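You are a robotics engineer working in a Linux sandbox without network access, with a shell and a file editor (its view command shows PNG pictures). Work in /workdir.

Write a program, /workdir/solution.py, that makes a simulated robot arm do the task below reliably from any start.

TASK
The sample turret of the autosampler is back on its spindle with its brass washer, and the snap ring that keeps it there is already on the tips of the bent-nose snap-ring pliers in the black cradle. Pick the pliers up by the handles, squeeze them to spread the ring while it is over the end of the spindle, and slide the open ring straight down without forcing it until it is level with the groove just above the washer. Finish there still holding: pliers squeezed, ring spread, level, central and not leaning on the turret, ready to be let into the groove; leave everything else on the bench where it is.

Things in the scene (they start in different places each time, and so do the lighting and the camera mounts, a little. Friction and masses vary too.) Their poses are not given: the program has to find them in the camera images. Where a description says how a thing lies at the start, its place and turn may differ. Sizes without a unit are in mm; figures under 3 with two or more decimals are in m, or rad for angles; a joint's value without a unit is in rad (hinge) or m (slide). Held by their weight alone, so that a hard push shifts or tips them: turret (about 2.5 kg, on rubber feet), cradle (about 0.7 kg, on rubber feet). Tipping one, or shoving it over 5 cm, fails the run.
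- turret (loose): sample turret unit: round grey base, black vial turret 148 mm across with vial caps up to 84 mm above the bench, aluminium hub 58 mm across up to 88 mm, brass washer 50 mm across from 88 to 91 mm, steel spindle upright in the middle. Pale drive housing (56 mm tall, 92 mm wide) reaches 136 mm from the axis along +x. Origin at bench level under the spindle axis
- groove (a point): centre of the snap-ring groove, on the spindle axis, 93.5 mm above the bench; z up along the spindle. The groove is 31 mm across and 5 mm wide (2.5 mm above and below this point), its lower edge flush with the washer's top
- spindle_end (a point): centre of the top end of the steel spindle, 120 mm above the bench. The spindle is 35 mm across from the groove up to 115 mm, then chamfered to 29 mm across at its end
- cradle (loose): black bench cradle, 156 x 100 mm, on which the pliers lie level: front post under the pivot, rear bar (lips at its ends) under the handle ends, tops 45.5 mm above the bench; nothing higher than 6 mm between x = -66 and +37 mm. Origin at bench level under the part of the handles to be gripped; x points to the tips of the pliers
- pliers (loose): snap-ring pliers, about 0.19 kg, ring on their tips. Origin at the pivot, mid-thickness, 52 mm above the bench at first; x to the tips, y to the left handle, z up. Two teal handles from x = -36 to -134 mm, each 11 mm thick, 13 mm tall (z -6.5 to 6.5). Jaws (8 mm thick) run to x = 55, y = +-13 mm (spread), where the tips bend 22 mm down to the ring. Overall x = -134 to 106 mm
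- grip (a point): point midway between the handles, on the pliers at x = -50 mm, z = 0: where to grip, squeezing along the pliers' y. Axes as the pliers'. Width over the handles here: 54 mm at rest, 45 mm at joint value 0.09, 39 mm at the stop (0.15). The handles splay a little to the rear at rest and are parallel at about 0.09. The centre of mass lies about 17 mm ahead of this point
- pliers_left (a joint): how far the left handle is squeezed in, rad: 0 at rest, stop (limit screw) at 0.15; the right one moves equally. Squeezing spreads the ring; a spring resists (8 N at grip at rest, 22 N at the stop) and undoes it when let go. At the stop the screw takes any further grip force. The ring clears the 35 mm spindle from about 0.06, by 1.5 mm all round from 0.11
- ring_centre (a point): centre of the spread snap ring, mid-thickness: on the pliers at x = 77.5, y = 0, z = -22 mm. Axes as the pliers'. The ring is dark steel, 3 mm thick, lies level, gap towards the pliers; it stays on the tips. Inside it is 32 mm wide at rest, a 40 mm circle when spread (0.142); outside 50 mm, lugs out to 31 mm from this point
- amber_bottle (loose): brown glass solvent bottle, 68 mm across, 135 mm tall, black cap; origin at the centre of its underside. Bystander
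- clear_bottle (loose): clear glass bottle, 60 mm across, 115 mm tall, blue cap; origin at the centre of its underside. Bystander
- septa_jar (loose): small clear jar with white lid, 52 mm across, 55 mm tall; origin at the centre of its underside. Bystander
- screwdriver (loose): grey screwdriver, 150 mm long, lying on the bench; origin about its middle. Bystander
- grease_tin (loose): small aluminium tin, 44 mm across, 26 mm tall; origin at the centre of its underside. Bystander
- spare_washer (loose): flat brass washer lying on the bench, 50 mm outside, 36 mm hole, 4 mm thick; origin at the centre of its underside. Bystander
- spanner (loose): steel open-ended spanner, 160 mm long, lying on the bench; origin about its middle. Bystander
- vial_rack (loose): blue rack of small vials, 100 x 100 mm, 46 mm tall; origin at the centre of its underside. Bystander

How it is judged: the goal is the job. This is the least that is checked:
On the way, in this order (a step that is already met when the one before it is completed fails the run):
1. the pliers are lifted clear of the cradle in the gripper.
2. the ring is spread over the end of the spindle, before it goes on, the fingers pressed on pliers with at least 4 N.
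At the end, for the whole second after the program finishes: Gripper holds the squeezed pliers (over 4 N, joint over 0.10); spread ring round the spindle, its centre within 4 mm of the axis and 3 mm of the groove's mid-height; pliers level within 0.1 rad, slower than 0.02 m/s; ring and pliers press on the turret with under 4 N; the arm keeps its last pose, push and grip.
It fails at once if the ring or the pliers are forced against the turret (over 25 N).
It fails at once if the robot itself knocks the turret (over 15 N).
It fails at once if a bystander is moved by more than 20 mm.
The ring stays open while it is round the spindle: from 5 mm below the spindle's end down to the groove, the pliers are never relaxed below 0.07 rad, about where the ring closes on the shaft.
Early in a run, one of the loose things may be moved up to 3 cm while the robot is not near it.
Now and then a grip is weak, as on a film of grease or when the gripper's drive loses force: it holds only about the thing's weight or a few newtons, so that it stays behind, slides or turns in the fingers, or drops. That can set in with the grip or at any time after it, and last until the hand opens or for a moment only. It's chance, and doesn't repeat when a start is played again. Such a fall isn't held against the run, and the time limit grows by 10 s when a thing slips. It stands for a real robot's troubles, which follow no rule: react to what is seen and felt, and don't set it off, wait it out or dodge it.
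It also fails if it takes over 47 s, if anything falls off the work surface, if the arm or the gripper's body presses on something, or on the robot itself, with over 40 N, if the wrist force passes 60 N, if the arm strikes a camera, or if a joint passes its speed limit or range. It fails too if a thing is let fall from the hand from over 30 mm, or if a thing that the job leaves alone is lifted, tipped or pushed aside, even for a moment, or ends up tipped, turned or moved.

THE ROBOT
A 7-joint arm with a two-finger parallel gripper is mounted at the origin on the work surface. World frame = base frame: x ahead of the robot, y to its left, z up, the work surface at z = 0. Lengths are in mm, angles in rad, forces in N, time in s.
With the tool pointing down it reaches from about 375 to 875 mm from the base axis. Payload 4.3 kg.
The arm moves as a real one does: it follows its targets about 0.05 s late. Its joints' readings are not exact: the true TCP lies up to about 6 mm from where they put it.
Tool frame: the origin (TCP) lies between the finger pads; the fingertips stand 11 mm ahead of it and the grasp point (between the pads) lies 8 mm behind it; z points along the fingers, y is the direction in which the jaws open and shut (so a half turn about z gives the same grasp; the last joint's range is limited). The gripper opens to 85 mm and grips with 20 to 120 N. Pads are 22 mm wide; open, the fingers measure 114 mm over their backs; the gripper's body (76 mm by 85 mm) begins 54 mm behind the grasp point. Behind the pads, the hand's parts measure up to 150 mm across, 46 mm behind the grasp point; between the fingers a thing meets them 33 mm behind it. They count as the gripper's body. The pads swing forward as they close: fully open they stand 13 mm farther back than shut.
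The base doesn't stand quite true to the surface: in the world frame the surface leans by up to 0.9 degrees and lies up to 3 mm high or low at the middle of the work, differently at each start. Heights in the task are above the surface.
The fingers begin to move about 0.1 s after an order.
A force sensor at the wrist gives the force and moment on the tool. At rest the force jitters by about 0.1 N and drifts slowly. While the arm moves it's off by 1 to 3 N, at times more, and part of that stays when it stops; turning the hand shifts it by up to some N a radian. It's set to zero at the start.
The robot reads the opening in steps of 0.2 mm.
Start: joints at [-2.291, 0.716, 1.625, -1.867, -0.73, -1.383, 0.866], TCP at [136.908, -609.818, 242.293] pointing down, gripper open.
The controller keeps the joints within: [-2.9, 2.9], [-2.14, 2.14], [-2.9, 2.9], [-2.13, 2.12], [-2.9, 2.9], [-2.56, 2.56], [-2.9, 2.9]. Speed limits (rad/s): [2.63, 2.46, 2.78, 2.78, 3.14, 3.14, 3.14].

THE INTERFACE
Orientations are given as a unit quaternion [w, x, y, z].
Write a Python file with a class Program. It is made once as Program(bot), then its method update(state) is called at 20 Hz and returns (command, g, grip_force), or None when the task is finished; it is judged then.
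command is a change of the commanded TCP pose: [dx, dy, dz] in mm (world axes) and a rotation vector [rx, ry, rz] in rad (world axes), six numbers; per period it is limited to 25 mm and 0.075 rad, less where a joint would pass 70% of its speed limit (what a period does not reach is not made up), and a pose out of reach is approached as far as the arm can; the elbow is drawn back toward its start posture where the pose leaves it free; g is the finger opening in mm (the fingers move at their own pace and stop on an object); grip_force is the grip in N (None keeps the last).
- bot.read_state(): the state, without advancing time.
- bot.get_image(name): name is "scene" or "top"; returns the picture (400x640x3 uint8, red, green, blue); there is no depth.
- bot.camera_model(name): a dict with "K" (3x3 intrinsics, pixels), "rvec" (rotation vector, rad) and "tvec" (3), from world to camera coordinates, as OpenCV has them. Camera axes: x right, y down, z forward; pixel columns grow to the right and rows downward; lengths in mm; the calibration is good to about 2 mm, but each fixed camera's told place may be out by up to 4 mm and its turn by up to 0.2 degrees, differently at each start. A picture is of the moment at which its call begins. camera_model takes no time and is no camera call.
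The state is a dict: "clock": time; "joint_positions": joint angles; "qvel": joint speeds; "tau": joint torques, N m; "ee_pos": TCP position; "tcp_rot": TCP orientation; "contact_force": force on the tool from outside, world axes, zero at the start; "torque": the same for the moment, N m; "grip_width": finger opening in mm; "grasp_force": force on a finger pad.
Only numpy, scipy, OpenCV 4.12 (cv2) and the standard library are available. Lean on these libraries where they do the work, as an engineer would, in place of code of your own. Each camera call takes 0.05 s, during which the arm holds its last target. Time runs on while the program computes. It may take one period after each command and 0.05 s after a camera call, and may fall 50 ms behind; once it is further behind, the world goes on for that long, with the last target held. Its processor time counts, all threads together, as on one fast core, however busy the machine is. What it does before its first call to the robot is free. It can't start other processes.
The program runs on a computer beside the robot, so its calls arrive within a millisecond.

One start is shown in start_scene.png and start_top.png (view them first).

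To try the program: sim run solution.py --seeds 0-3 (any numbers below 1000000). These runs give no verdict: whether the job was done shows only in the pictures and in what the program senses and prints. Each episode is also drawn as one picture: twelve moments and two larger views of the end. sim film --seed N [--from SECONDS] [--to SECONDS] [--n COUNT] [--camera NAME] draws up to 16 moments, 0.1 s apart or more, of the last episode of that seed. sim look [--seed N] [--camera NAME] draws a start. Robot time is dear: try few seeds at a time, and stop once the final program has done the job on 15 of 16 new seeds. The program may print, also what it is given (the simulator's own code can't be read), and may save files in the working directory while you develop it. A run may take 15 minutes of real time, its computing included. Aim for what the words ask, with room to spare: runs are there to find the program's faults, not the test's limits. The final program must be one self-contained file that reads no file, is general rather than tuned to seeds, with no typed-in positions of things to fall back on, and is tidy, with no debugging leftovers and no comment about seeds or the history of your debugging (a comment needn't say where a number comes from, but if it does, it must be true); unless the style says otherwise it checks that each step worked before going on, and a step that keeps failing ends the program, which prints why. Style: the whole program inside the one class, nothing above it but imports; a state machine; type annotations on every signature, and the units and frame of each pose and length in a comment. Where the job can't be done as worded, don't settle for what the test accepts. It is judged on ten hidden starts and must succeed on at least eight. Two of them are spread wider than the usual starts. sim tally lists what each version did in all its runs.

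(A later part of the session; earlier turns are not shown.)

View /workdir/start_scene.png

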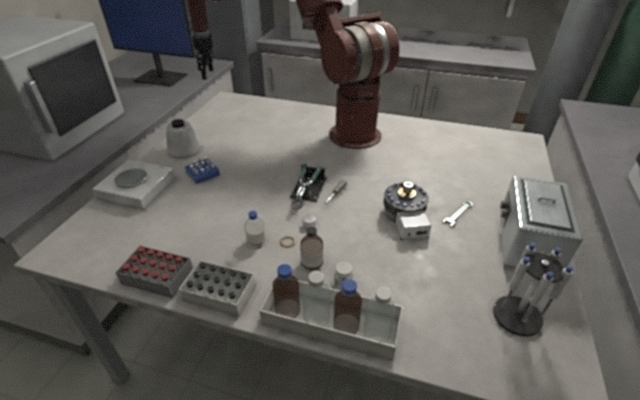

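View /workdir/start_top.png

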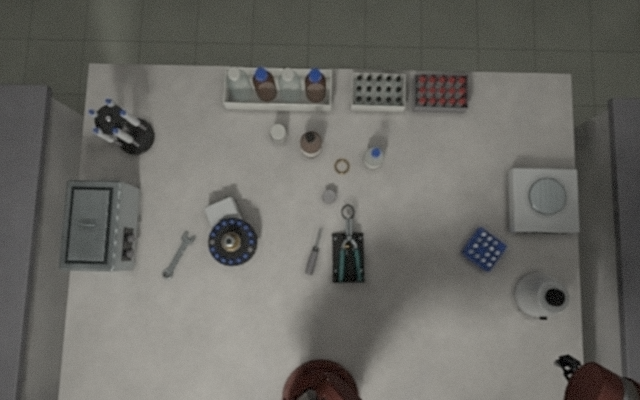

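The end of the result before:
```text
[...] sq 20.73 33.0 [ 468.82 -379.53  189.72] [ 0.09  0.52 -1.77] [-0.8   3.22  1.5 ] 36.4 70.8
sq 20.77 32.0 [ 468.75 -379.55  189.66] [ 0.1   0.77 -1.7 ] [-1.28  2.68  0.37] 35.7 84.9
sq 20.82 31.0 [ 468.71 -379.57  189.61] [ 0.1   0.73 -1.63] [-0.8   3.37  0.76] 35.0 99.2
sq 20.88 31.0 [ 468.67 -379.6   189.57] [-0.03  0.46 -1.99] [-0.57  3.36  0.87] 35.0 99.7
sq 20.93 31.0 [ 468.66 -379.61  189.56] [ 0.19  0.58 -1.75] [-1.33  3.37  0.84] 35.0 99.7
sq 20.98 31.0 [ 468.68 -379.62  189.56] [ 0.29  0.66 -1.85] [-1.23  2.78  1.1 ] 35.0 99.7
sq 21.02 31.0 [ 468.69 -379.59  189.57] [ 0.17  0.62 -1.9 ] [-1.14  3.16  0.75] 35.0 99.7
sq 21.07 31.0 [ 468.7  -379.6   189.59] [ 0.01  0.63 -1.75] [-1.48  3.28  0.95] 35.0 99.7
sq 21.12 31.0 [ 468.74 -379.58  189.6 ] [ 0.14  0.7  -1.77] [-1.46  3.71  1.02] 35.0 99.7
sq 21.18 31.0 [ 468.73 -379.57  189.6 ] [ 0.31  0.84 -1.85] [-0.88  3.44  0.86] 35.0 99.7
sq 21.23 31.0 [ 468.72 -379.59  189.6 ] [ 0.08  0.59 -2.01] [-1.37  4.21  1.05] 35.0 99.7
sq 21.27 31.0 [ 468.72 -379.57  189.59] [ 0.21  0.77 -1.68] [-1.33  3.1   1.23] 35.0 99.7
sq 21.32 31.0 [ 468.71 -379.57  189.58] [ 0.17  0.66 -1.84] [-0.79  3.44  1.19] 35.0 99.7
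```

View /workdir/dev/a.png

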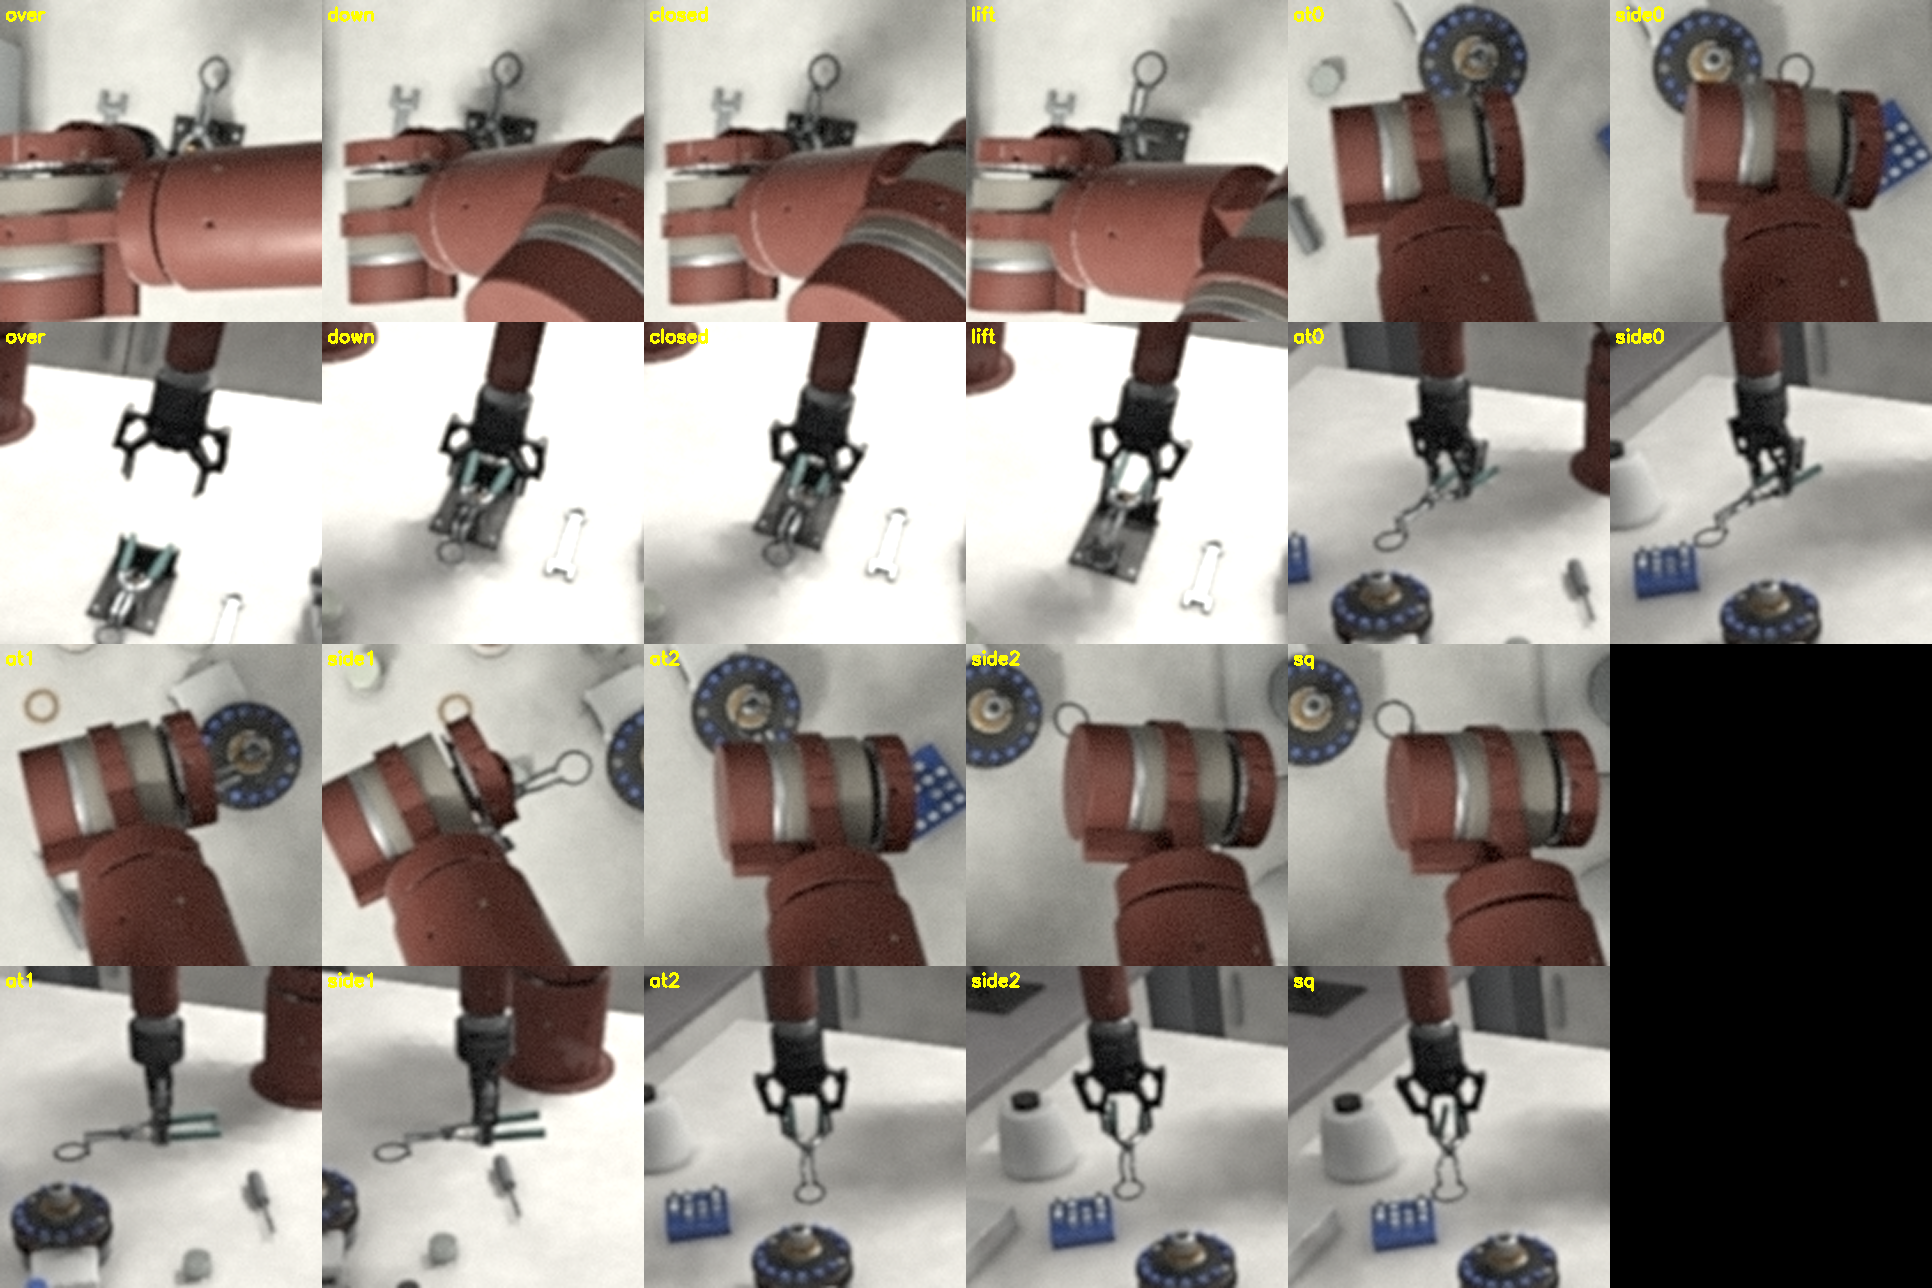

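```bash
cd /workdir; cat > solution.py <<'E'
from collections import Counter
from typing import Any, Callable, Generator

import cv2
import numpy as np
from scipy.optimize import differential_evolution
from scipy.spatial.transform import Rotation


class Program:
    """Fits a snap ring over the turret's spindle with the pliers, as a state machine.

    survey -> reach -> grip -> lift -> inspect -> align -> spread -> thread -> centre -> seat
    Recovery states: slipped, withdraw, put_back, stand_clear.

    Each state is a generator: it yields one arm command per period and returns the next state.
    Lengths are in mm, angles in rad, forces in N, times in s. A pose is [x, y, z, yaw, pitch,
    roll] in the world frame. A hand pose is the TCP's, with the tool's axes turned so that z is
    up. A pliers pose has the pliers' axes and its origin at the ring's centre.
    """

    State = Generator[np.ndarray, None, str]
    Action = Generator[np.ndarray, None, Any]
    View = dict[str, dict[str, np.ndarray]]  # camera name -> feature name -> picture

    PERIOD = 0.05
    MAX_VISITS = 4  # tries of one state before giving up
    TOOL_DOWN = Rotation.from_euler("x", np.pi)

    # Turret: mm above the bench, or from the spindle's axis.
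    CAP_Z = 83.0
    CAP_RADIUS = 59.7
    SPINDLE_END_Z = 120.0
    GROOVE_Z = 93.5
    ON_WASHER_Z = 92.5  # the ring's centre when it lies on the washer
    SHAFT_Z = 106.0  # the ring's centre on the plain shaft, between chamfer and groove

    # Pliers: mm in their own axes, from the ring's centre.
    GRIP_POINT = np.array([-127.5, 0.0, 22.0])
    HANDLE_MIDDLE = np.array([-162.5, 0.0, 22.0])

    # Hand: mm and N.
    OPEN = 85.0
    PAD_HEIGHT = 9.0  # the handles' middle above the TCP when held
    CARRY_FORCE = 12.0  # holds the pliers with the ring still narrower than the spindle
    SQUEEZE_FORCE = 100.0

    # Heights above the bench, mm.
    TRAVEL_Z = 175.0  # of the TCP
    CARRY_Z = 165.0  # of the ring: over the tallest bottle
    ALIGN_Z = 182.0  # of the ring: the scene camera sees it against the bench behind the turret
    SPREAD_Z = 133.0  # of the ring

    INSPECT_YAW = -0.55  # world: the scene camera sees the handles, the top camera the ring

    def __init__(self, bot: Any) -> None:
        self.bot = bot
        self.cameras = {name: self._projection(bot.camera_model(name)) for name in ("top", "scene")}
        self.state = bot.read_state()
        self.target = self._measured_pose()  # hand pose last commanded
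        self.opening = self.OPEN
        self.grip_force = self.SQUEEZE_FORCE
        self.tare = np.zeros(3)  # wrist force without contact, world axes

        self.first_view: Program.View = {}
        self.spindle = np.zeros(2)  # its axis, world xy
        self.pliers = np.zeros(6)  # pliers pose where they lie
        self.pick_pose = np.zeros(6)  # hand pose in which they were gripped
        self.in_hand = Rotation.identity()  # pliers' axes in the hand's
        self.ring_offset = np.zeros(3)  # ring as seen less ring as the arm puts it, world axes
        self.hold_force: float | None = None  # pad force of a settled hold; None: not watched
        self.fit_yaw = 0.0  # the pliers' heading at the spindle, world

        self.visits: Counter = Counter()
        self._enter("survey")

    # ------------------------------------------------------------------ state machine

    def update(self, state: dict) -> tuple[np.ndarray, float, float] | None:
        self.state = state
        if self.hold_force is not None and self._hold_changed():
            self.hold_force = None
            self._enter("slipped")
        while self.phase not in ("done", "failed"):
            try:
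                return next(self.steps), self.opening, self.grip_force
            except StopIteration as result:
                self._enter(result.value)
        return None

    def _enter(self, phase: str) -> None:
        self.visits[phase] += 1
        if self.visits[phase] > self.MAX_VISITS:
            phase = self._report(f"giving up: '{phase}' keeps being needed", "failed")
        self.phase = phase
        if phase not in ("done", "failed"):
            self.steps = getattr(self, f"_state_{phase}")()

    def _report(self, message: str, next_phase: str) -> str:
        print(f"{self.state['clock']:.1f} s, {self.phase}: {message}")
        return next_phase

    def _hold_changed(self) -> bool:
        """The pad force follows the handles' width, so it changes when they move in the pads."""
        return abs(self.state["grasp_force"] - self.hold_force) > 0.2 * self.hold_force

    def _state_survey(self) -> State:
        """Find the turret and the pliers while the arm is out of the cameras' way."""
        yield from self._wait(self.PERIOD)
        view = self._look()
        if not self.first_view:
            if not self._register_turret(view):
                return self._report("turret not found", "survey")
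            self.first_view = view
        pliers = self._find_pliers(view)
        if pliers is None:
            return self._report("pliers not found", "survey")
        self.pliers = pliers
        return "reach"

    def _state_reach(self) -> State:
        """Go above the handles and look again, as the pliers may have been moved."""
        self.opening = self.OPEN
        above = self._plan_grip()
        above[2] = self.TRAVEL_Z
        if not (yield from self._move(above, arc=True)):
            return self._report("the arm met something on its way", "failed")
        pliers = self._refind_pliers(self._look())
        if pliers is None:
            return self._report("pliers no longer where they were", "stand_clear")
        self.pliers = pliers
        return "grip"

    def _state_grip(self) -> State:
        """Lower the fingers beside the handles and close them to a light hold."""
        pose = self._plan_grip()
        yield from self._settle()
        yield from self._move(pose + [0, 0, 35, 0, 0, 0])
        if not (yield from self._move(pose, speed=70.0, force_limit=8.0)):
            yield from self._move(pose + [0, 0, 80, 0, 0, 0], force_limit=np.inf)
            return self._report("the fingers landed on something", "stand_clear")
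        yield from self._settle()
        if not (yield from self._close_on_handles()):
            self.opening = self.OPEN
            yield from self._wait(0.4)
            return self._report("no handles between the fingers", "stand_clear")
        self.pick_pose = self.target.copy()
        return "lift"

    def _state_lift(self) -> State:
        """Lift the pliers straight up, clear of the cradle."""
        yield from self._move(self.target + [0, 0, 4, 0, 0, 0], force_limit=np.inf)
        if self.state["grasp_force"] < 0.6 * self.CARRY_FORCE:
            return "slipped"
        self.hold_force = self.state["grasp_force"]
        raised = self.target.copy()
        raised[2] = self.CARRY_Z
        if not (yield from self._move(raised)):
            return self._report("the pliers are caught", "put_back")
        return "inspect"

    def _state_inspect(self) -> State:
        """Show the pliers to both cameras near the turret to measure how they sit in the hand."""
        yield from self._move(self._hand_pose(self._inspection_point(), self.INSPECT_YAW), arc=True)
        yield from self._settle()
        view = self._look()
        self._refind_turret(view)
        seen = self._measure_held(view)
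        if seen is None:
            return self._report("the ring is not seen in the hand", "put_back")
        hand = self._rotation(self._measured_pose())
        self.in_hand = hand.inv() * self._rotation(seen)
        self.ring_offset += seen[:3] - self._ring()
        if abs(seen[4]) > 0.12:
            return self._report(f"the pliers have turned by {seen[4]:.2f} rad", "put_back")
        return "align"

    def _state_align(self) -> State:
        """Bring the ring over the spindle and sight the two against each other."""
        self.fit_yaw = self._choose_fit_yaw()
        yield from self._move(self._over_spindle(self.ALIGN_Z))
        yield from self._settle()
        view = self._look()
        if not self._refind_turret(view):
            return self._report("the turret is not seen", "inspect")
        ring = self._sight_ring(view)
        if ring is None:
            return self._report("the ring is not where it should be", "inspect")
        self.ring_offset += ring - self._ring()
        return "spread"

    def _state_spread(self) -> State:
        """Squeeze the handles to their stop just over the spindle's end."""
        if not (yield from self._move(self._over_spindle(self.SPREAD_Z), speed=90.0, force_limit=6.0)):
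            return self._report("contact above the spindle", "withdraw")
        self.hold_force = None
        start = self.opening
        for self.opening in np.linspace(start, 24.0, 16):
            yield self._step(self.target)
        yield from self._wait(0.15)
        if self.state["grasp_force"] < 0.7 * self.SQUEEZE_FORCE or not 28.0 < self.state["grip_width"] < 41.0:
            return self._report("the handles are not at their stop", "withdraw")
        self.hold_force = self.state["grasp_force"]
        self.ring_offset[2] -= self._pad_setback(start) - self._pad_setback(39.0)
        return "thread"

    def _state_thread(self) -> State:
        """Slide the ring onto the shaft, giving way to the chamfer."""
        yield from self._settle()
        if not (yield from self._lower_ring(self.SHAFT_Z, speed=12.0)):
            return self._report(f"the ring is stopped at {self._ring()[2]:.1f} mm", "withdraw")
        return "centre"

    def _state_centre(self) -> State:
        """Touch the shaft on four sides of the ring and go to the middle."""
        along, across = Rotation.from_euler("z", self.fit_yaw).apply(np.eye(3)[:2])
        for axis in (across, along):
            yield from self._settle()
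            middle = self.target.copy()
            reaches = []
            for direction in (axis, -axis):
                touch = yield from self._touch(direction, 7.0)
                if touch is None:
                    return self._report("the shaft is not inside the ring", "withdraw")
                reaches.append((touch - middle[:3]) @ axis)
                yield from self._move(self.target - np.r_[2.5 * direction, 0, 0, 0])
            middle[:3] += np.mean(reaches) * axis
            yield from self._move(middle)
        self.ring_offset[:2] += self.spindle - self._ring()[:2]
        return "seat"

    def _state_seat(self) -> State:
        """Feel for the washer, then hold the ring just above it, level with the groove."""
        yield from self._settle()
        yield from self._lower_ring(self.ON_WASHER_Z + 5.0, speed=12.0)
        touch = yield from self._touch(np.array([0.0, 0.0, -1.0]), 11.0)
        if touch is None:
            return self._report("the washer is not under the ring", "withdraw")
        pose = self.target.copy()
        pose[2] = touch[2] + self.GROOVE_Z - self.ON_WASHER_Z
        yield from self._move(pose)
        yield from self._wait(0.5)
        if np.linalg.norm(self._force()) > 1.5:
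            return self._report("the ring leans on the turret", "withdraw")
        return self._report("the ring is held spread, level with the groove", "done")

    def _state_slipped(self) -> State:
        yield from self._wait(1.5)
        self._look()
        return self._report("slipped", "failed")

    def _state_withdraw(self) -> State:
        yield from self._wait(0.5)
        self._look()
        return "failed"

    _state_put_back = _state_stand_clear = _state_withdraw

    # ------------------------------------------------------------------ motion

    def _measured_pose(self) -> np.ndarray:
        """The hand pose by the joints' readings, its yaw unwrapped along the last joint."""
        tool = Rotation.from_quat(self.state["tcp_rot"], scalar_first=True)
        pose = np.r_[self.state["ee_pos"], (tool * self.TOOL_DOWN).as_euler("ZYX")]
        pose[3] += 2 * np.pi * round((self._wrist_angle(pose) - self.state["joint_positions"][6]) / (2 * np.pi))
        return pose

    @staticmethod
    def _wrist_angle(pose: np.ndarray) -> float:
        """The last joint's angle in a hand pose, to about 0.3 rad."""
        return 0.7 + np.arctan2(pose[1], pose[0]) - pose[3]

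    @staticmethod
    def _rotation(pose: np.ndarray) -> Rotation:
        return Rotation.from_euler("ZYX", pose[..., 3:])

    @staticmethod
    def _pad_setback(opening: float) -> float:
        """How far the pads stand behind their shut position, mm along the tool."""
        return 13.0 * (opening / 85.0) ** 2.5

    def _force(self) -> np.ndarray:
        return self.state["contact_force"] - self.tare

    def _ring(self) -> np.ndarray:
        """The held ring's centre now, world."""
        pose = self._measured_pose()
        return pose[:3] + self._tcp_to_ring(self._rotation(pose))

    def _tcp_to_ring(self, hand: Rotation) -> np.ndarray:
        """From the TCP to the held ring's centre, world axes."""
        return hand.apply([0, 0, self.PAD_HEIGHT] - self.in_hand.apply(self.GRIP_POINT)) + self.ring_offset

    def _hand_pose(self, ring: np.ndarray, yaw: float, pitch: float = 0.0) -> np.ndarray:
        """The hand pose that puts the ring at a world point, the pliers at this yaw and pitch."""
        hand = Rotation.from_euler("ZY", [yaw, pitch]) * self.in_hand.inv()
        pose = np.r_[ring - self._tcp_to_ring(hand), hand.as_euler("ZYX")]
        pose[3] += 2 * np.pi * round(self._wrist_angle(pose) / (2 * np.pi))
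        return pose

    def _over_spindle(self, height: float) -> np.ndarray:
        return self._hand_pose(np.r_[self.spindle, height], self.fit_yaw)

    def _step(self, pose: np.ndarray) -> np.ndarray:
        """The command that takes the target to this hand pose."""
        turn = self._rotation(pose) * self._rotation(self.target).inv()
        command = np.r_[pose[:3] - self.target[:3], turn.as_rotvec()]
        self.target = pose.copy()
        return command

    def _shift(self, offset: np.ndarray) -> np.ndarray:
        """The command that shifts the target, world axes."""
        return self._step(self.target + np.r_[offset, 0, 0, 0])

    def _wait(self, seconds: float) -> Action:
        for _ in range(round(seconds / self.PERIOD)):
            yield np.zeros(6)

    def _settle(self) -> Action:
        """Wait for the arm to stand still, then take its pose as the target and tare the force."""
        recent = []
        for _ in range(25):
            yield np.zeros(6)
            recent = recent[-3:] + [np.r_[self.state["ee_pos"], self.state["contact_force"]]]
            if len(recent) == 4 and np.ptp(recent, axis=0)[:3].max() < 0.25:
                break
        self.target = self._measured_pose()
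        self.tare = np.mean(recent, axis=0)[3:]

    def _move(self, goal: np.ndarray, speed: float = 470.0, force_limit: float = 14.0, arc: bool = False) -> Action:
        """Minimum-jerk move to a hand pose, straight or round the base; False if it meets something."""
        start = self.target.copy()
        share = np.linspace(0, 1, 50)[:, None]
        path = start + share * (goal - start)
        if arc:
            ends = np.array([complex(*start[:2]), complex(*goal[:2])])
            radius, bearing = (np.interp(share[:, 0], [0, 1], part(ends)) for part in (np.abs, np.angle))
            path[:, :2] = np.c_[radius * np.cos(bearing), radius * np.sin(bearing)]
        length = np.linalg.norm(np.diff(path[:, :3], axis=0), axis=1).sum()
        turn = np.linalg.norm(goal[3:] - start[3:])
        duration = max(1.875 * length / speed, np.sqrt(length / 100.0), 1.875 * turn / 1.3, np.sqrt(2 * turn), 0.25)
        for t in np.linspace(0, 1, int(np.ceil(duration / self.PERIOD)) + 1)[1:]:
            progress = t**3 * (10 - 15 * t + 6 * t**2)
            yield self._step(np.array([np.interp(progress, share[:, 0], column) for column in path.T]))
            if np.linalg.norm(self._force()) > force_limit:
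                yield self._step(self._measured_pose())
                return False
        return True

    def _close_on_handles(self) -> Action:
        """Close to the carrying force; the hand rises against the pads' swing and yields sideways."""
        across = self._rotation(self.target).apply([0, 1, 0])
        while self.opening > 40.0:
            pad_force, force = self.state["grasp_force"], self._force()
            if pad_force > self.CARRY_FORCE - 1.0 and force[2] < 3.0:
                return True
            closing = 3.0 if self.opening > 76.0 else 1.0 if self.opening > 57.0 and pad_force < 4.0 else 0.5
            rise = self._pad_setback(self.opening) - self._pad_setback(self.opening - closing)
            rise += np.clip(0.05 * (force[2] - 1.0), 0.0, 0.4)
            sideways = np.clip(0.3 * (force @ across), -0.8, 0.8) if abs(force @ across) > 0.5 else 0.0
            self.opening -= closing
            yield self._shift([0, 0, rise] + across * (sideways if pad_force < 5.0 else 0.1 * sideways))
        return False

    def _lower_ring(self, height: float, speed: float) -> Action:
        """Lower the ring to a height, sidestepping what it touches; False if it stays blocked."""
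        blocked = 0
        while self._ring()[2] > height + 2 * speed * self.PERIOD:
            force = self._force()
            if np.linalg.norm(force) < 1.5:
                yield self._shift([0, 0, -speed * self.PERIOD])
                continue
            blocked += 1
            if blocked > 40:
                return False
            yield self._shift(0.25 * force / np.linalg.norm(force))
        return True

    def _touch(self, direction: np.ndarray, travel: float) -> Action:
        """Creep along a world direction; the TCP's position at first contact, or None."""
        pace = 0.17
        for _ in range(round(travel / pace)):
            yield self._shift(pace * direction)
            if -self._force() @ direction > 1.2:
                return self.state["ee_pos"].copy()
        return None

    # ------------------------------------------------------------------ planning

    def _plan_grip(self) -> np.ndarray:
        """The hand pose for gripping the pliers, on the half turn that suits the last joint."""
        self.ring_offset = np.zeros(3)
        for half_turn in (0.0, np.pi):
            self.in_hand = Rotation.from_euler("z", half_turn)
            pose = self._hand_pose(self.pliers[:3], self.pliers[3], self.pliers[4])
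            if abs(self._wrist_angle(pose)) < 2.5:
                break
        pose[2] -= self._pad_setback(self.OPEN) - self._pad_setback(50.0)
        return pose

    def _inspection_point(self) -> np.ndarray:
        """A world point for the ring, near the turret, with plain bench behind it in both pictures."""
        points = self._grid((520, 560), (-200, 200), 10.0, self.CARRY_Z).reshape(-1, 3)
        patch = self._grid((-36, 37), (-36, 37), 6.0, 0.0).reshape(-1, 3)
        cost = np.linalg.norm(points[:, :2] - self.spindle, axis=1)
        for camera in self.cameras:
            grey = self._sample(self.first_view, camera, "grey", points[:, None] + patch)
            cost += 3000.0 * (np.percentile(grey, 90, axis=1) - grey.mean(axis=1))
        return points[cost.argmin()]

    def _choose_fit_yaw(self) -> float:
        """The pliers' heading at the spindle: within reach, clear of bottles, near the inspected one."""
        grid = self._grid(self.spindle[0] + np.array([-300, 300]), self.spindle[1] + np.array([-300, 300]), 5.0, 105.0)
        coloured = np.maximum(*(self._sample(self.first_view, "top", name, grid) for name in ("blue", "brass"))) > 0.1
        bottles = grid[coloured & (np.linalg.norm(grid[..., :2] - self.spindle, axis=-1) > 110.0)][:, :2]

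        def cost(yaw: float) -> float:
            pose = self._hand_pose(np.r_[self.spindle, self.GROOVE_Z], yaw)
            handles = self.spindle - np.outer([125, 170, 210], [np.cos(yaw), np.sin(yaw)])
            room = np.linalg.norm(bottles[:, None] - handles, axis=-1).min(initial=np.inf)
            return (abs(yaw - self.INSPECT_YAW) + 0.05 * max(0.0, abs(np.hypot(*pose[:2]) - 620.0) - 190.0)
                    + 0.04 * max(0.0, 85.0 - room) + 20.0 * max(0.0, abs(self._wrist_angle(pose)) - 2.5))

        return min(self.INSPECT_YAW + np.arange(-2.5, 2.5, 0.05), key=cost)

    # ------------------------------------------------------------------ vision

    @staticmethod
    def _projection(model: dict) -> np.ndarray:
        """3x4 matrix from world mm to pixels."""
        return model["K"] @ np.c_[Rotation.from_rotvec(np.ravel(model["rvec"])).as_matrix(), np.ravel(model["tvec"])]

    @staticmethod
    def _grid(x_range: Any, y_range: Any, pitch: float, z: float) -> np.ndarray:
        """World points on a level plane, rows by columns by 3."""
        x, y = np.meshgrid(np.arange(*x_range, pitch), np.arange(*y_range, pitch))
        return np.dstack([x, y, np.full(x.shape, z)])

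    def _pixels(self, camera: str, points: np.ndarray) -> np.ndarray:
        image = points @ self.cameras[camera][:, :3].T + self.cameras[camera][:, 3]
        return (image[..., :2] / image[..., 2:]).astype(np.float32)

    def _sample(self, view: View, camera: str, feature: str, points: np.ndarray) -> np.ndarray:
        """A feature's values at a two-dimensional array of world points."""
        return cv2.remap(view[camera][feature], self._pixels(camera, points), None, cv2.INTER_CUBIC)

    def _look(self) -> View:
        """Take two pictures with each camera and turn them into feature pictures."""
        shots = [{camera: self.bot.get_image(camera) for camera in self.cameras} for _ in range(2)]
        self.state = self.bot.read_state()
        return {camera: self._features(camera, [shot[camera] for shot in shots]) for camera in self.cameras}

    def _features(self, camera: str, pictures: list[np.ndarray]) -> dict[str, np.ndarray]:
        """Colour and dark-line strengths, as shares of the bare bench's brightness."""
        image = np.mean(pictures, axis=0, dtype=np.float32)
        bench = self._pixels(camera, self._grid((250, 900), (-450, 450), 20.0, 0.0))
        colours = cv2.remap(image, bench, None, cv2.INTER_LINEAR).reshape(-1, 3)
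        image /= np.median(colours[colours[:, 1] >= np.median(colours[:, 1])], axis=0)
        red, green, blue = cv2.split(cv2.GaussianBlur(image, (0, 0), 0.8))
        grey = cv2.GaussianBlur(cv2.cvtColor(image, cv2.COLOR_RGB2GRAY), (0, 0), 0.6)
        behind = cv2.morphologyEx(grey, cv2.MORPH_CLOSE, cv2.getStructuringElement(cv2.MORPH_ELLIPSE, (7, 7)))
        return {
            "grey": grey,
            "line": (behind - grey) / np.maximum(behind, 0.5),
            "teal": np.maximum(green - red - np.maximum(blue - green, 0), 0),
            "blue": np.maximum(blue - np.maximum(red, green), 0),
            "brass": red - blue,
        }

    @staticmethod
    def _maximise(score: Callable[[np.ndarray], np.ndarray], guess: Any, span: Any) -> np.ndarray:
        """The parameters within guess +- span that score best; score takes one set per row."""
        guess, span = np.array(guess, float), np.array(span, float)
        return differential_evolution(
            lambda columns: -score(columns.T), np.c_[guess - span, guess + span], popsize=14, maxiter=90,
            tol=3e-4, polish=False, vectorized=True, updating="deferred", rng=0).x

    def _fit_turret(self, view: View, camera: str, x_range: Any, y_range: Any) -> np.ndarray | None:
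        """The spindle's world xy within these ranges, from the circle of blue caps round the washer."""
        pitch = 3.0
        margin = np.array([-75.0, 75.0])
        grid = self._grid(x_range + margin, y_range + margin, pitch, self.CAP_Z)
        radius = pitch * np.hypot(*np.mgrid[-25:26, -25:26])
        caps, deck, washer = ((abs(radius - middle) < 6.0) * 1.0 for middle in (self.CAP_RADIUS, 41.0, 21.0))
        blue, brass = (cv2.filter2D(self._sample(view, camera, name, grid), -1, band / band.sum() - deck / deck.sum())
                       for name, band in (("blue", caps), ("brass", washer)))
        match = np.minimum(blue, 2 * brass)[25:-25, 25:-25]
        if match.max() < 0.025:
            return None
        guess = grid[25:-25, 25:-25].reshape(-1, 3)[match.argmax()]

        def score(turrets: np.ndarray) -> np.ndarray:
            x, y, turn = turrets.T[..., None]
            angle = turn + np.arange(16) * np.pi / 8
            points = np.dstack([x + self.CAP_RADIUS * np.cos(angle), y + self.CAP_RADIUS * np.sin(angle),
                                np.full(angle.shape, self.CAP_Z)])
            return self._sample(view, camera, "blue", points).mean(axis=1)

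        return self._maximise(score, [guess[0], guess[1], 0.0], [8.0, 8.0, 0.25])[:2]

    def _register_turret(self, view: View) -> bool:
        """Find the turret from above, and shift the scene camera's model to agree about it."""
        top = self._fit_turret(view, "top", (250, 950), (-600, 600))
        if top is None:
            return False
        self.spindle = top
        if not self._refind_turret(view):
            return False
        self.cameras["scene"][:, 3] += self.cameras["scene"][:, :2] @ (self.spindle - top)
        self.spindle = top
        return True

    def _refind_turret(self, view: View) -> bool:
        """Update the spindle's place with the scene camera, from which the arm does not hide it."""
        found = self._fit_turret(view, "scene", *(self.spindle[:, None] + [-50.0, 50.0]))
        if found is not None:
            self.spindle = found
        return found is not None

    @staticmethod
    def _pliers_shape(squeeze: float) -> tuple[np.ndarray, np.ndarray]:
        """Points along the handles and round the ring at a joint value, mm in the pliers' frame."""
        handle = np.c_[np.linspace(-41, -129, 14), np.full(14, 17.0), np.zeros(14)]
        handle = Rotation.from_euler("z", squeeze - 0.09).apply(handle) + [-77.5, 0, 22]
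        angle = np.linspace(0.12, 2.5, 14)
        half_ring = 22.5 * np.c_[np.cos(angle) - 1, np.sin(angle), np.zeros(14)]  # from its far end
        half_ring = Rotation.from_euler("z", (0.142 - squeeze) * 55 / 45).apply(half_ring) + [22.5, 0, 0]
        return np.r_[handle, handle * [1, -1, 1]], np.r_[half_ring, half_ring * [1, -1, 1]]

    def _pliers_match(self, view: View, poses: np.ndarray, shape: tuple, cameras: Any) -> np.ndarray:
        """How well pliers poses match: cameras by (handles, ring) by poses, about 1 when in plain view."""
        axes = self._rotation(poses).as_matrix().transpose(0, 2, 1)
        parts = [(name, points @ axes + poses[:, None, :3], full)
                 for name, points, full in zip(("teal", "line"), shape, (0.12, 0.35))]
        return np.array([[self._sample(view, camera, name, points).mean(axis=1) / full
                          for name, points, full in parts] for camera in cameras])

    def _fit_pliers(self, view: View, guess: np.ndarray, span: Any, squeeze: float, cameras: Any) -> tuple[np.ndarray, np.ndarray]:
        """The best pliers pose within guess +- span, and its match per camera and part."""
        shape = self._pliers_shape(squeeze)
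        pose = self._maximise(lambda poses: self._pliers_match(view, poses, shape, cameras).sum(axis=(0, 1)), guess, span)
        return pose, self._pliers_match(view, pose[None], shape, cameras)[..., 0]

    def _best_heading(self, view: View, middles: np.ndarray, yaws: np.ndarray, pitch: float, cameras: Any) -> np.ndarray:
        """The best pliers pose among all pairs of a world point for the handles' middle and a yaw."""
        poses = np.zeros((len(middles) * len(yaws), 6))
        poses[:, 3], poses[:, 4] = np.tile(yaws, len(middles)), pitch
        poses[:, :3] = np.repeat(middles, len(yaws), axis=0) - self._rotation(poses).apply(self.HANDLE_MIDDLE)
        return poses[self._pliers_match(view, poses, self._pliers_shape(0.0), cameras).sum(axis=(0, 1)).argmax()]

    def _find_pliers(self, view: View) -> np.ndarray | None:
        """The pose of the pliers lying anywhere in the work area."""
        grid = self._grid((150, 950), (-650, 650), 3.0, 50.0)
        teal = self._sample(view, "top", "teal", grid)
        peak = grid.reshape(-1, 3)[cv2.GaussianBlur(teal, (0, 0), 8.0).argmax()]
        teal = teal * (np.linalg.norm(grid - peak, axis=-1) < 85.0)
        middle = grid[teal >= 0.4 * teal.max()].mean(axis=0)
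        eye = -np.linalg.solve(self.cameras["top"][:, :3], self.cameras["top"][:, 3])
        ray = middle + np.outer(np.arange(-50.0, 90.0, 5.0), (eye - middle) / (eye - middle)[2])
        guess = self._best_heading(view, ray, np.arange(-np.pi, np.pi, 0.04), 0.0, self.cameras)
        pose, match = self._fit_pliers(view, guess, [12, 12, 25, 0.12, 0.2, 0.2], 0.0, self.cameras)
        if match[:, 0].min() < 0.35 or match[:, 1].max() < 0.35:
            return None
        if abs(pose[4]) < 0.05:
            pose, _ = self._fit_pliers(view, pose * [1, 1, 1, 1, 0, 0], [4, 4, 6, 0.03, 0, 0], 0.0, self.cameras)
        return pose

    def _refind_pliers(self, view: View) -> np.ndarray | None:
        """The pose of the pliers near where they lay and at the same height, the arm above them."""
        middle = self.pliers[:3] + self._rotation(self.pliers).apply(self.HANDLE_MIDDLE)
        middles = middle + self._grid((-44, 45), (-44, 45), 4.0, 0.0).reshape(-1, 3)
        guess = self._best_heading(view, middles, self.pliers[3] + np.arange(-0.28, 0.3, 0.04), self.pliers[4], ["scene"])
        pose, match = self._fit_pliers(view, guess, [8, 8, 0, 0.06, 0, 0], 0.0, ["scene"])
        return pose if match[0, 0] > 0.35 else None

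    def _expected_pliers(self) -> np.ndarray:
        """The held pliers' pose by the arm's readings."""
        return np.r_[self._ring(), (self._rotation(self._measured_pose()) * self.in_hand).as_euler("ZYX")]

    def _squeeze(self) -> float:
        """The pliers' joint value, by the spring's force on the pads."""
        return float(np.interp(self.state["grasp_force"], [7.0, 22.0], [0.0, 0.15]))

    def _measure_held(self, view: View) -> np.ndarray | None:
        """The held pliers' pose by both cameras; the pads fix their yaw and roll."""
        pose, match = self._fit_pliers(view, self._expected_pliers(), [22, 22, 28, 0, 0.2, 0], self._squeeze(), self.cameras)
        return pose if match[:, 1].min() > 0.45 else None

    def _sight_ring(self, view: View) -> np.ndarray | None:
        """The held ring's centre, world, by the scene camera and its known height."""
        pose, match = self._fit_pliers(view, self._expected_pliers(), [14, 14, 0, 0, 0.1, 0], self._squeeze(), ["scene"])
        return pose[:3] if match[0, 1] > 0.45 else None
E
cat > dev/wrap.py <<'E'

import pickle, time, os
Base = Program
class Program(Base):
    def __init__(s, bot):
        s.log=[]; s.shots=[]; s.notes=[]; s.id='%d_%d'%(time.time()%1e6,os.getpid())
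        np.set_printoptions(suppress=True,precision=2,linewidth=200)
        super().__init__(bot); s.cam0={n:c.copy() for n,c in s.cameras.items()}
    def note(s,*a):
        s.notes.append('%.2f '%s.state['clock']+' '.join(str(x) for x in a))
    def _enter(s,p):
        s.note('->',p,'w %.1f f %.1f'%(s.state['grip_width'],s.state['grasp_force']),'off',s.ring_offset,'ring',s._ring(),'sp',s.spindle,'yaw %.2f'%s.fit_yaw); super()._enter(p)
    def _features(s,c,pics):
        s.shots.append((s.phase,c,s.state,pics,s.cameras[c].copy())); return super()._features(c,pics)
    def _fit_pliers(s,*a):
        r=super()._fit_pliers(*a); s.note('  fit',r[0][:3],(r[0][3:]*100),'d',r[0][:3]-a[1][:3],r[1].ravel()); s.shots.append(('fit',r[0],a[3])); return r
    def _touch(s,d,t):
        r=yield from super()._touch(d,t); s.note('  touch',d,r,s._ring()-np.r_[s.spindle,0],s._force()); return r
    def update(s,st):
        r=super().update(st)
        s.log.append(dict(st,phase=s.phase,g=s.opening,target=s.target.copy(),tare=s.tare.copy(),ring=s._ring()))
        if r is None or len(s.log)%100==0 or st['clock']>46:
            if r is None or len(s.log)%20==0: pickle.dump(dict(log=s.log,shots=s.shots,notes=s.notes,cam0=s.cam0),open('dev/logs/%s.pkl'%s.id,'wb'))
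        if len(s.log)==1: print('id',s.id)
        return r
E
cat > dev/go.sh <<'E'
#!/bin/bash
cd /workdir; mkdir -p dev/logs; cat solution.py dev/wrap.py $2 > dev/run.py; sim run dev/run.py --seeds $1 | tee dev/last.txt >> dev/all.txt
python3 - <<'P'
import pickle,os
for l in open('/workdir/dev/last.txt'):
    print(l,end='')
    if l.strip().startswith('id ') and os.environ.get('V','1')=='1':
        try: print('\n'.join('        '+n for n in pickle.load(open('/workdir/dev/logs/%s.pkl'%l.split()[1],'rb'))['notes']))
        except Exception as e: print(e)
P
E
chmod +x dev/go.sh; dev/go.sh 1
```

```text
seed 1: ran (15.49 s, 0.39 s of it while the program computed)
  peaks (forces smoothed over 0.04 s; joint_speed as a share of its limit): {'wrist_N': 8.8, 'joint_speed': 0.44}
  printed:
    id 221747_6436
        0.00 -> survey w 85.4 f 0.0 off [0. 0. 0.] ring [ 164.72 -734.02  228.81] sp [0. 0.] yaw 0.00
        0.25   fit [576.45 320.41  58.  ] [-21.31 -15.33   2.26] d [-4.35 -4.71 25.  ] [1.18 0.84 0.72 0.62]
        0.25 -> reach w 84.9 f 0.0 off [0. 0. 0.] ring [ 164.72 -734.03  228.85] sp [ 582.93 -217.26] yaw 0.00
        5.44   fit [564.65 328.24  57.99] [-15.99 -15.33   0.  ] d [-0.95  1.89  0.  ] [0.72 1.08]
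        5.44 -> grip w 84.9 f 0.0 off [0. 0. 0.] ring [576.17 319.13 181.56] sp [ 582.93 -217.26] yaw 0.00
        10.32 -> lift w 47.8 f 11.0 off [0. 0. 0.] ring [564.76 326.23  59.15] sp [ 582.93 -217.26] yaw 0.00
        11.62 -> inspect w 46.6 f 11.5 off [0. 0. 0.] ring [564.57 326.   174.05] sp [ 582.93 -217.26] yaw 0.00
        13.38   fit [542.74 101.59 158.03] [-55.2   -4.84   0.09] d [ 2.02 -7.76 -7.71] [0.01 0.94 0.28 0.38]
        13.38 -> put_back w 46.6 f 11.5 off [0. 0. 0.] ring [540.72 109.35 165.74] sp [ 605.79 -227.31] yaw 0.00
        14.14 -> failed w 46.6 f 11.5 off [0. 0. 0.] ring [540.1  109.58 165.74] sp [ 605.79 -227.31] yaw 0.00
    13.4 s, inspect: the ring is not seen in the hand
seed 1 drawn, picture: /workdir/pics/film_6_1.png
1 run
```

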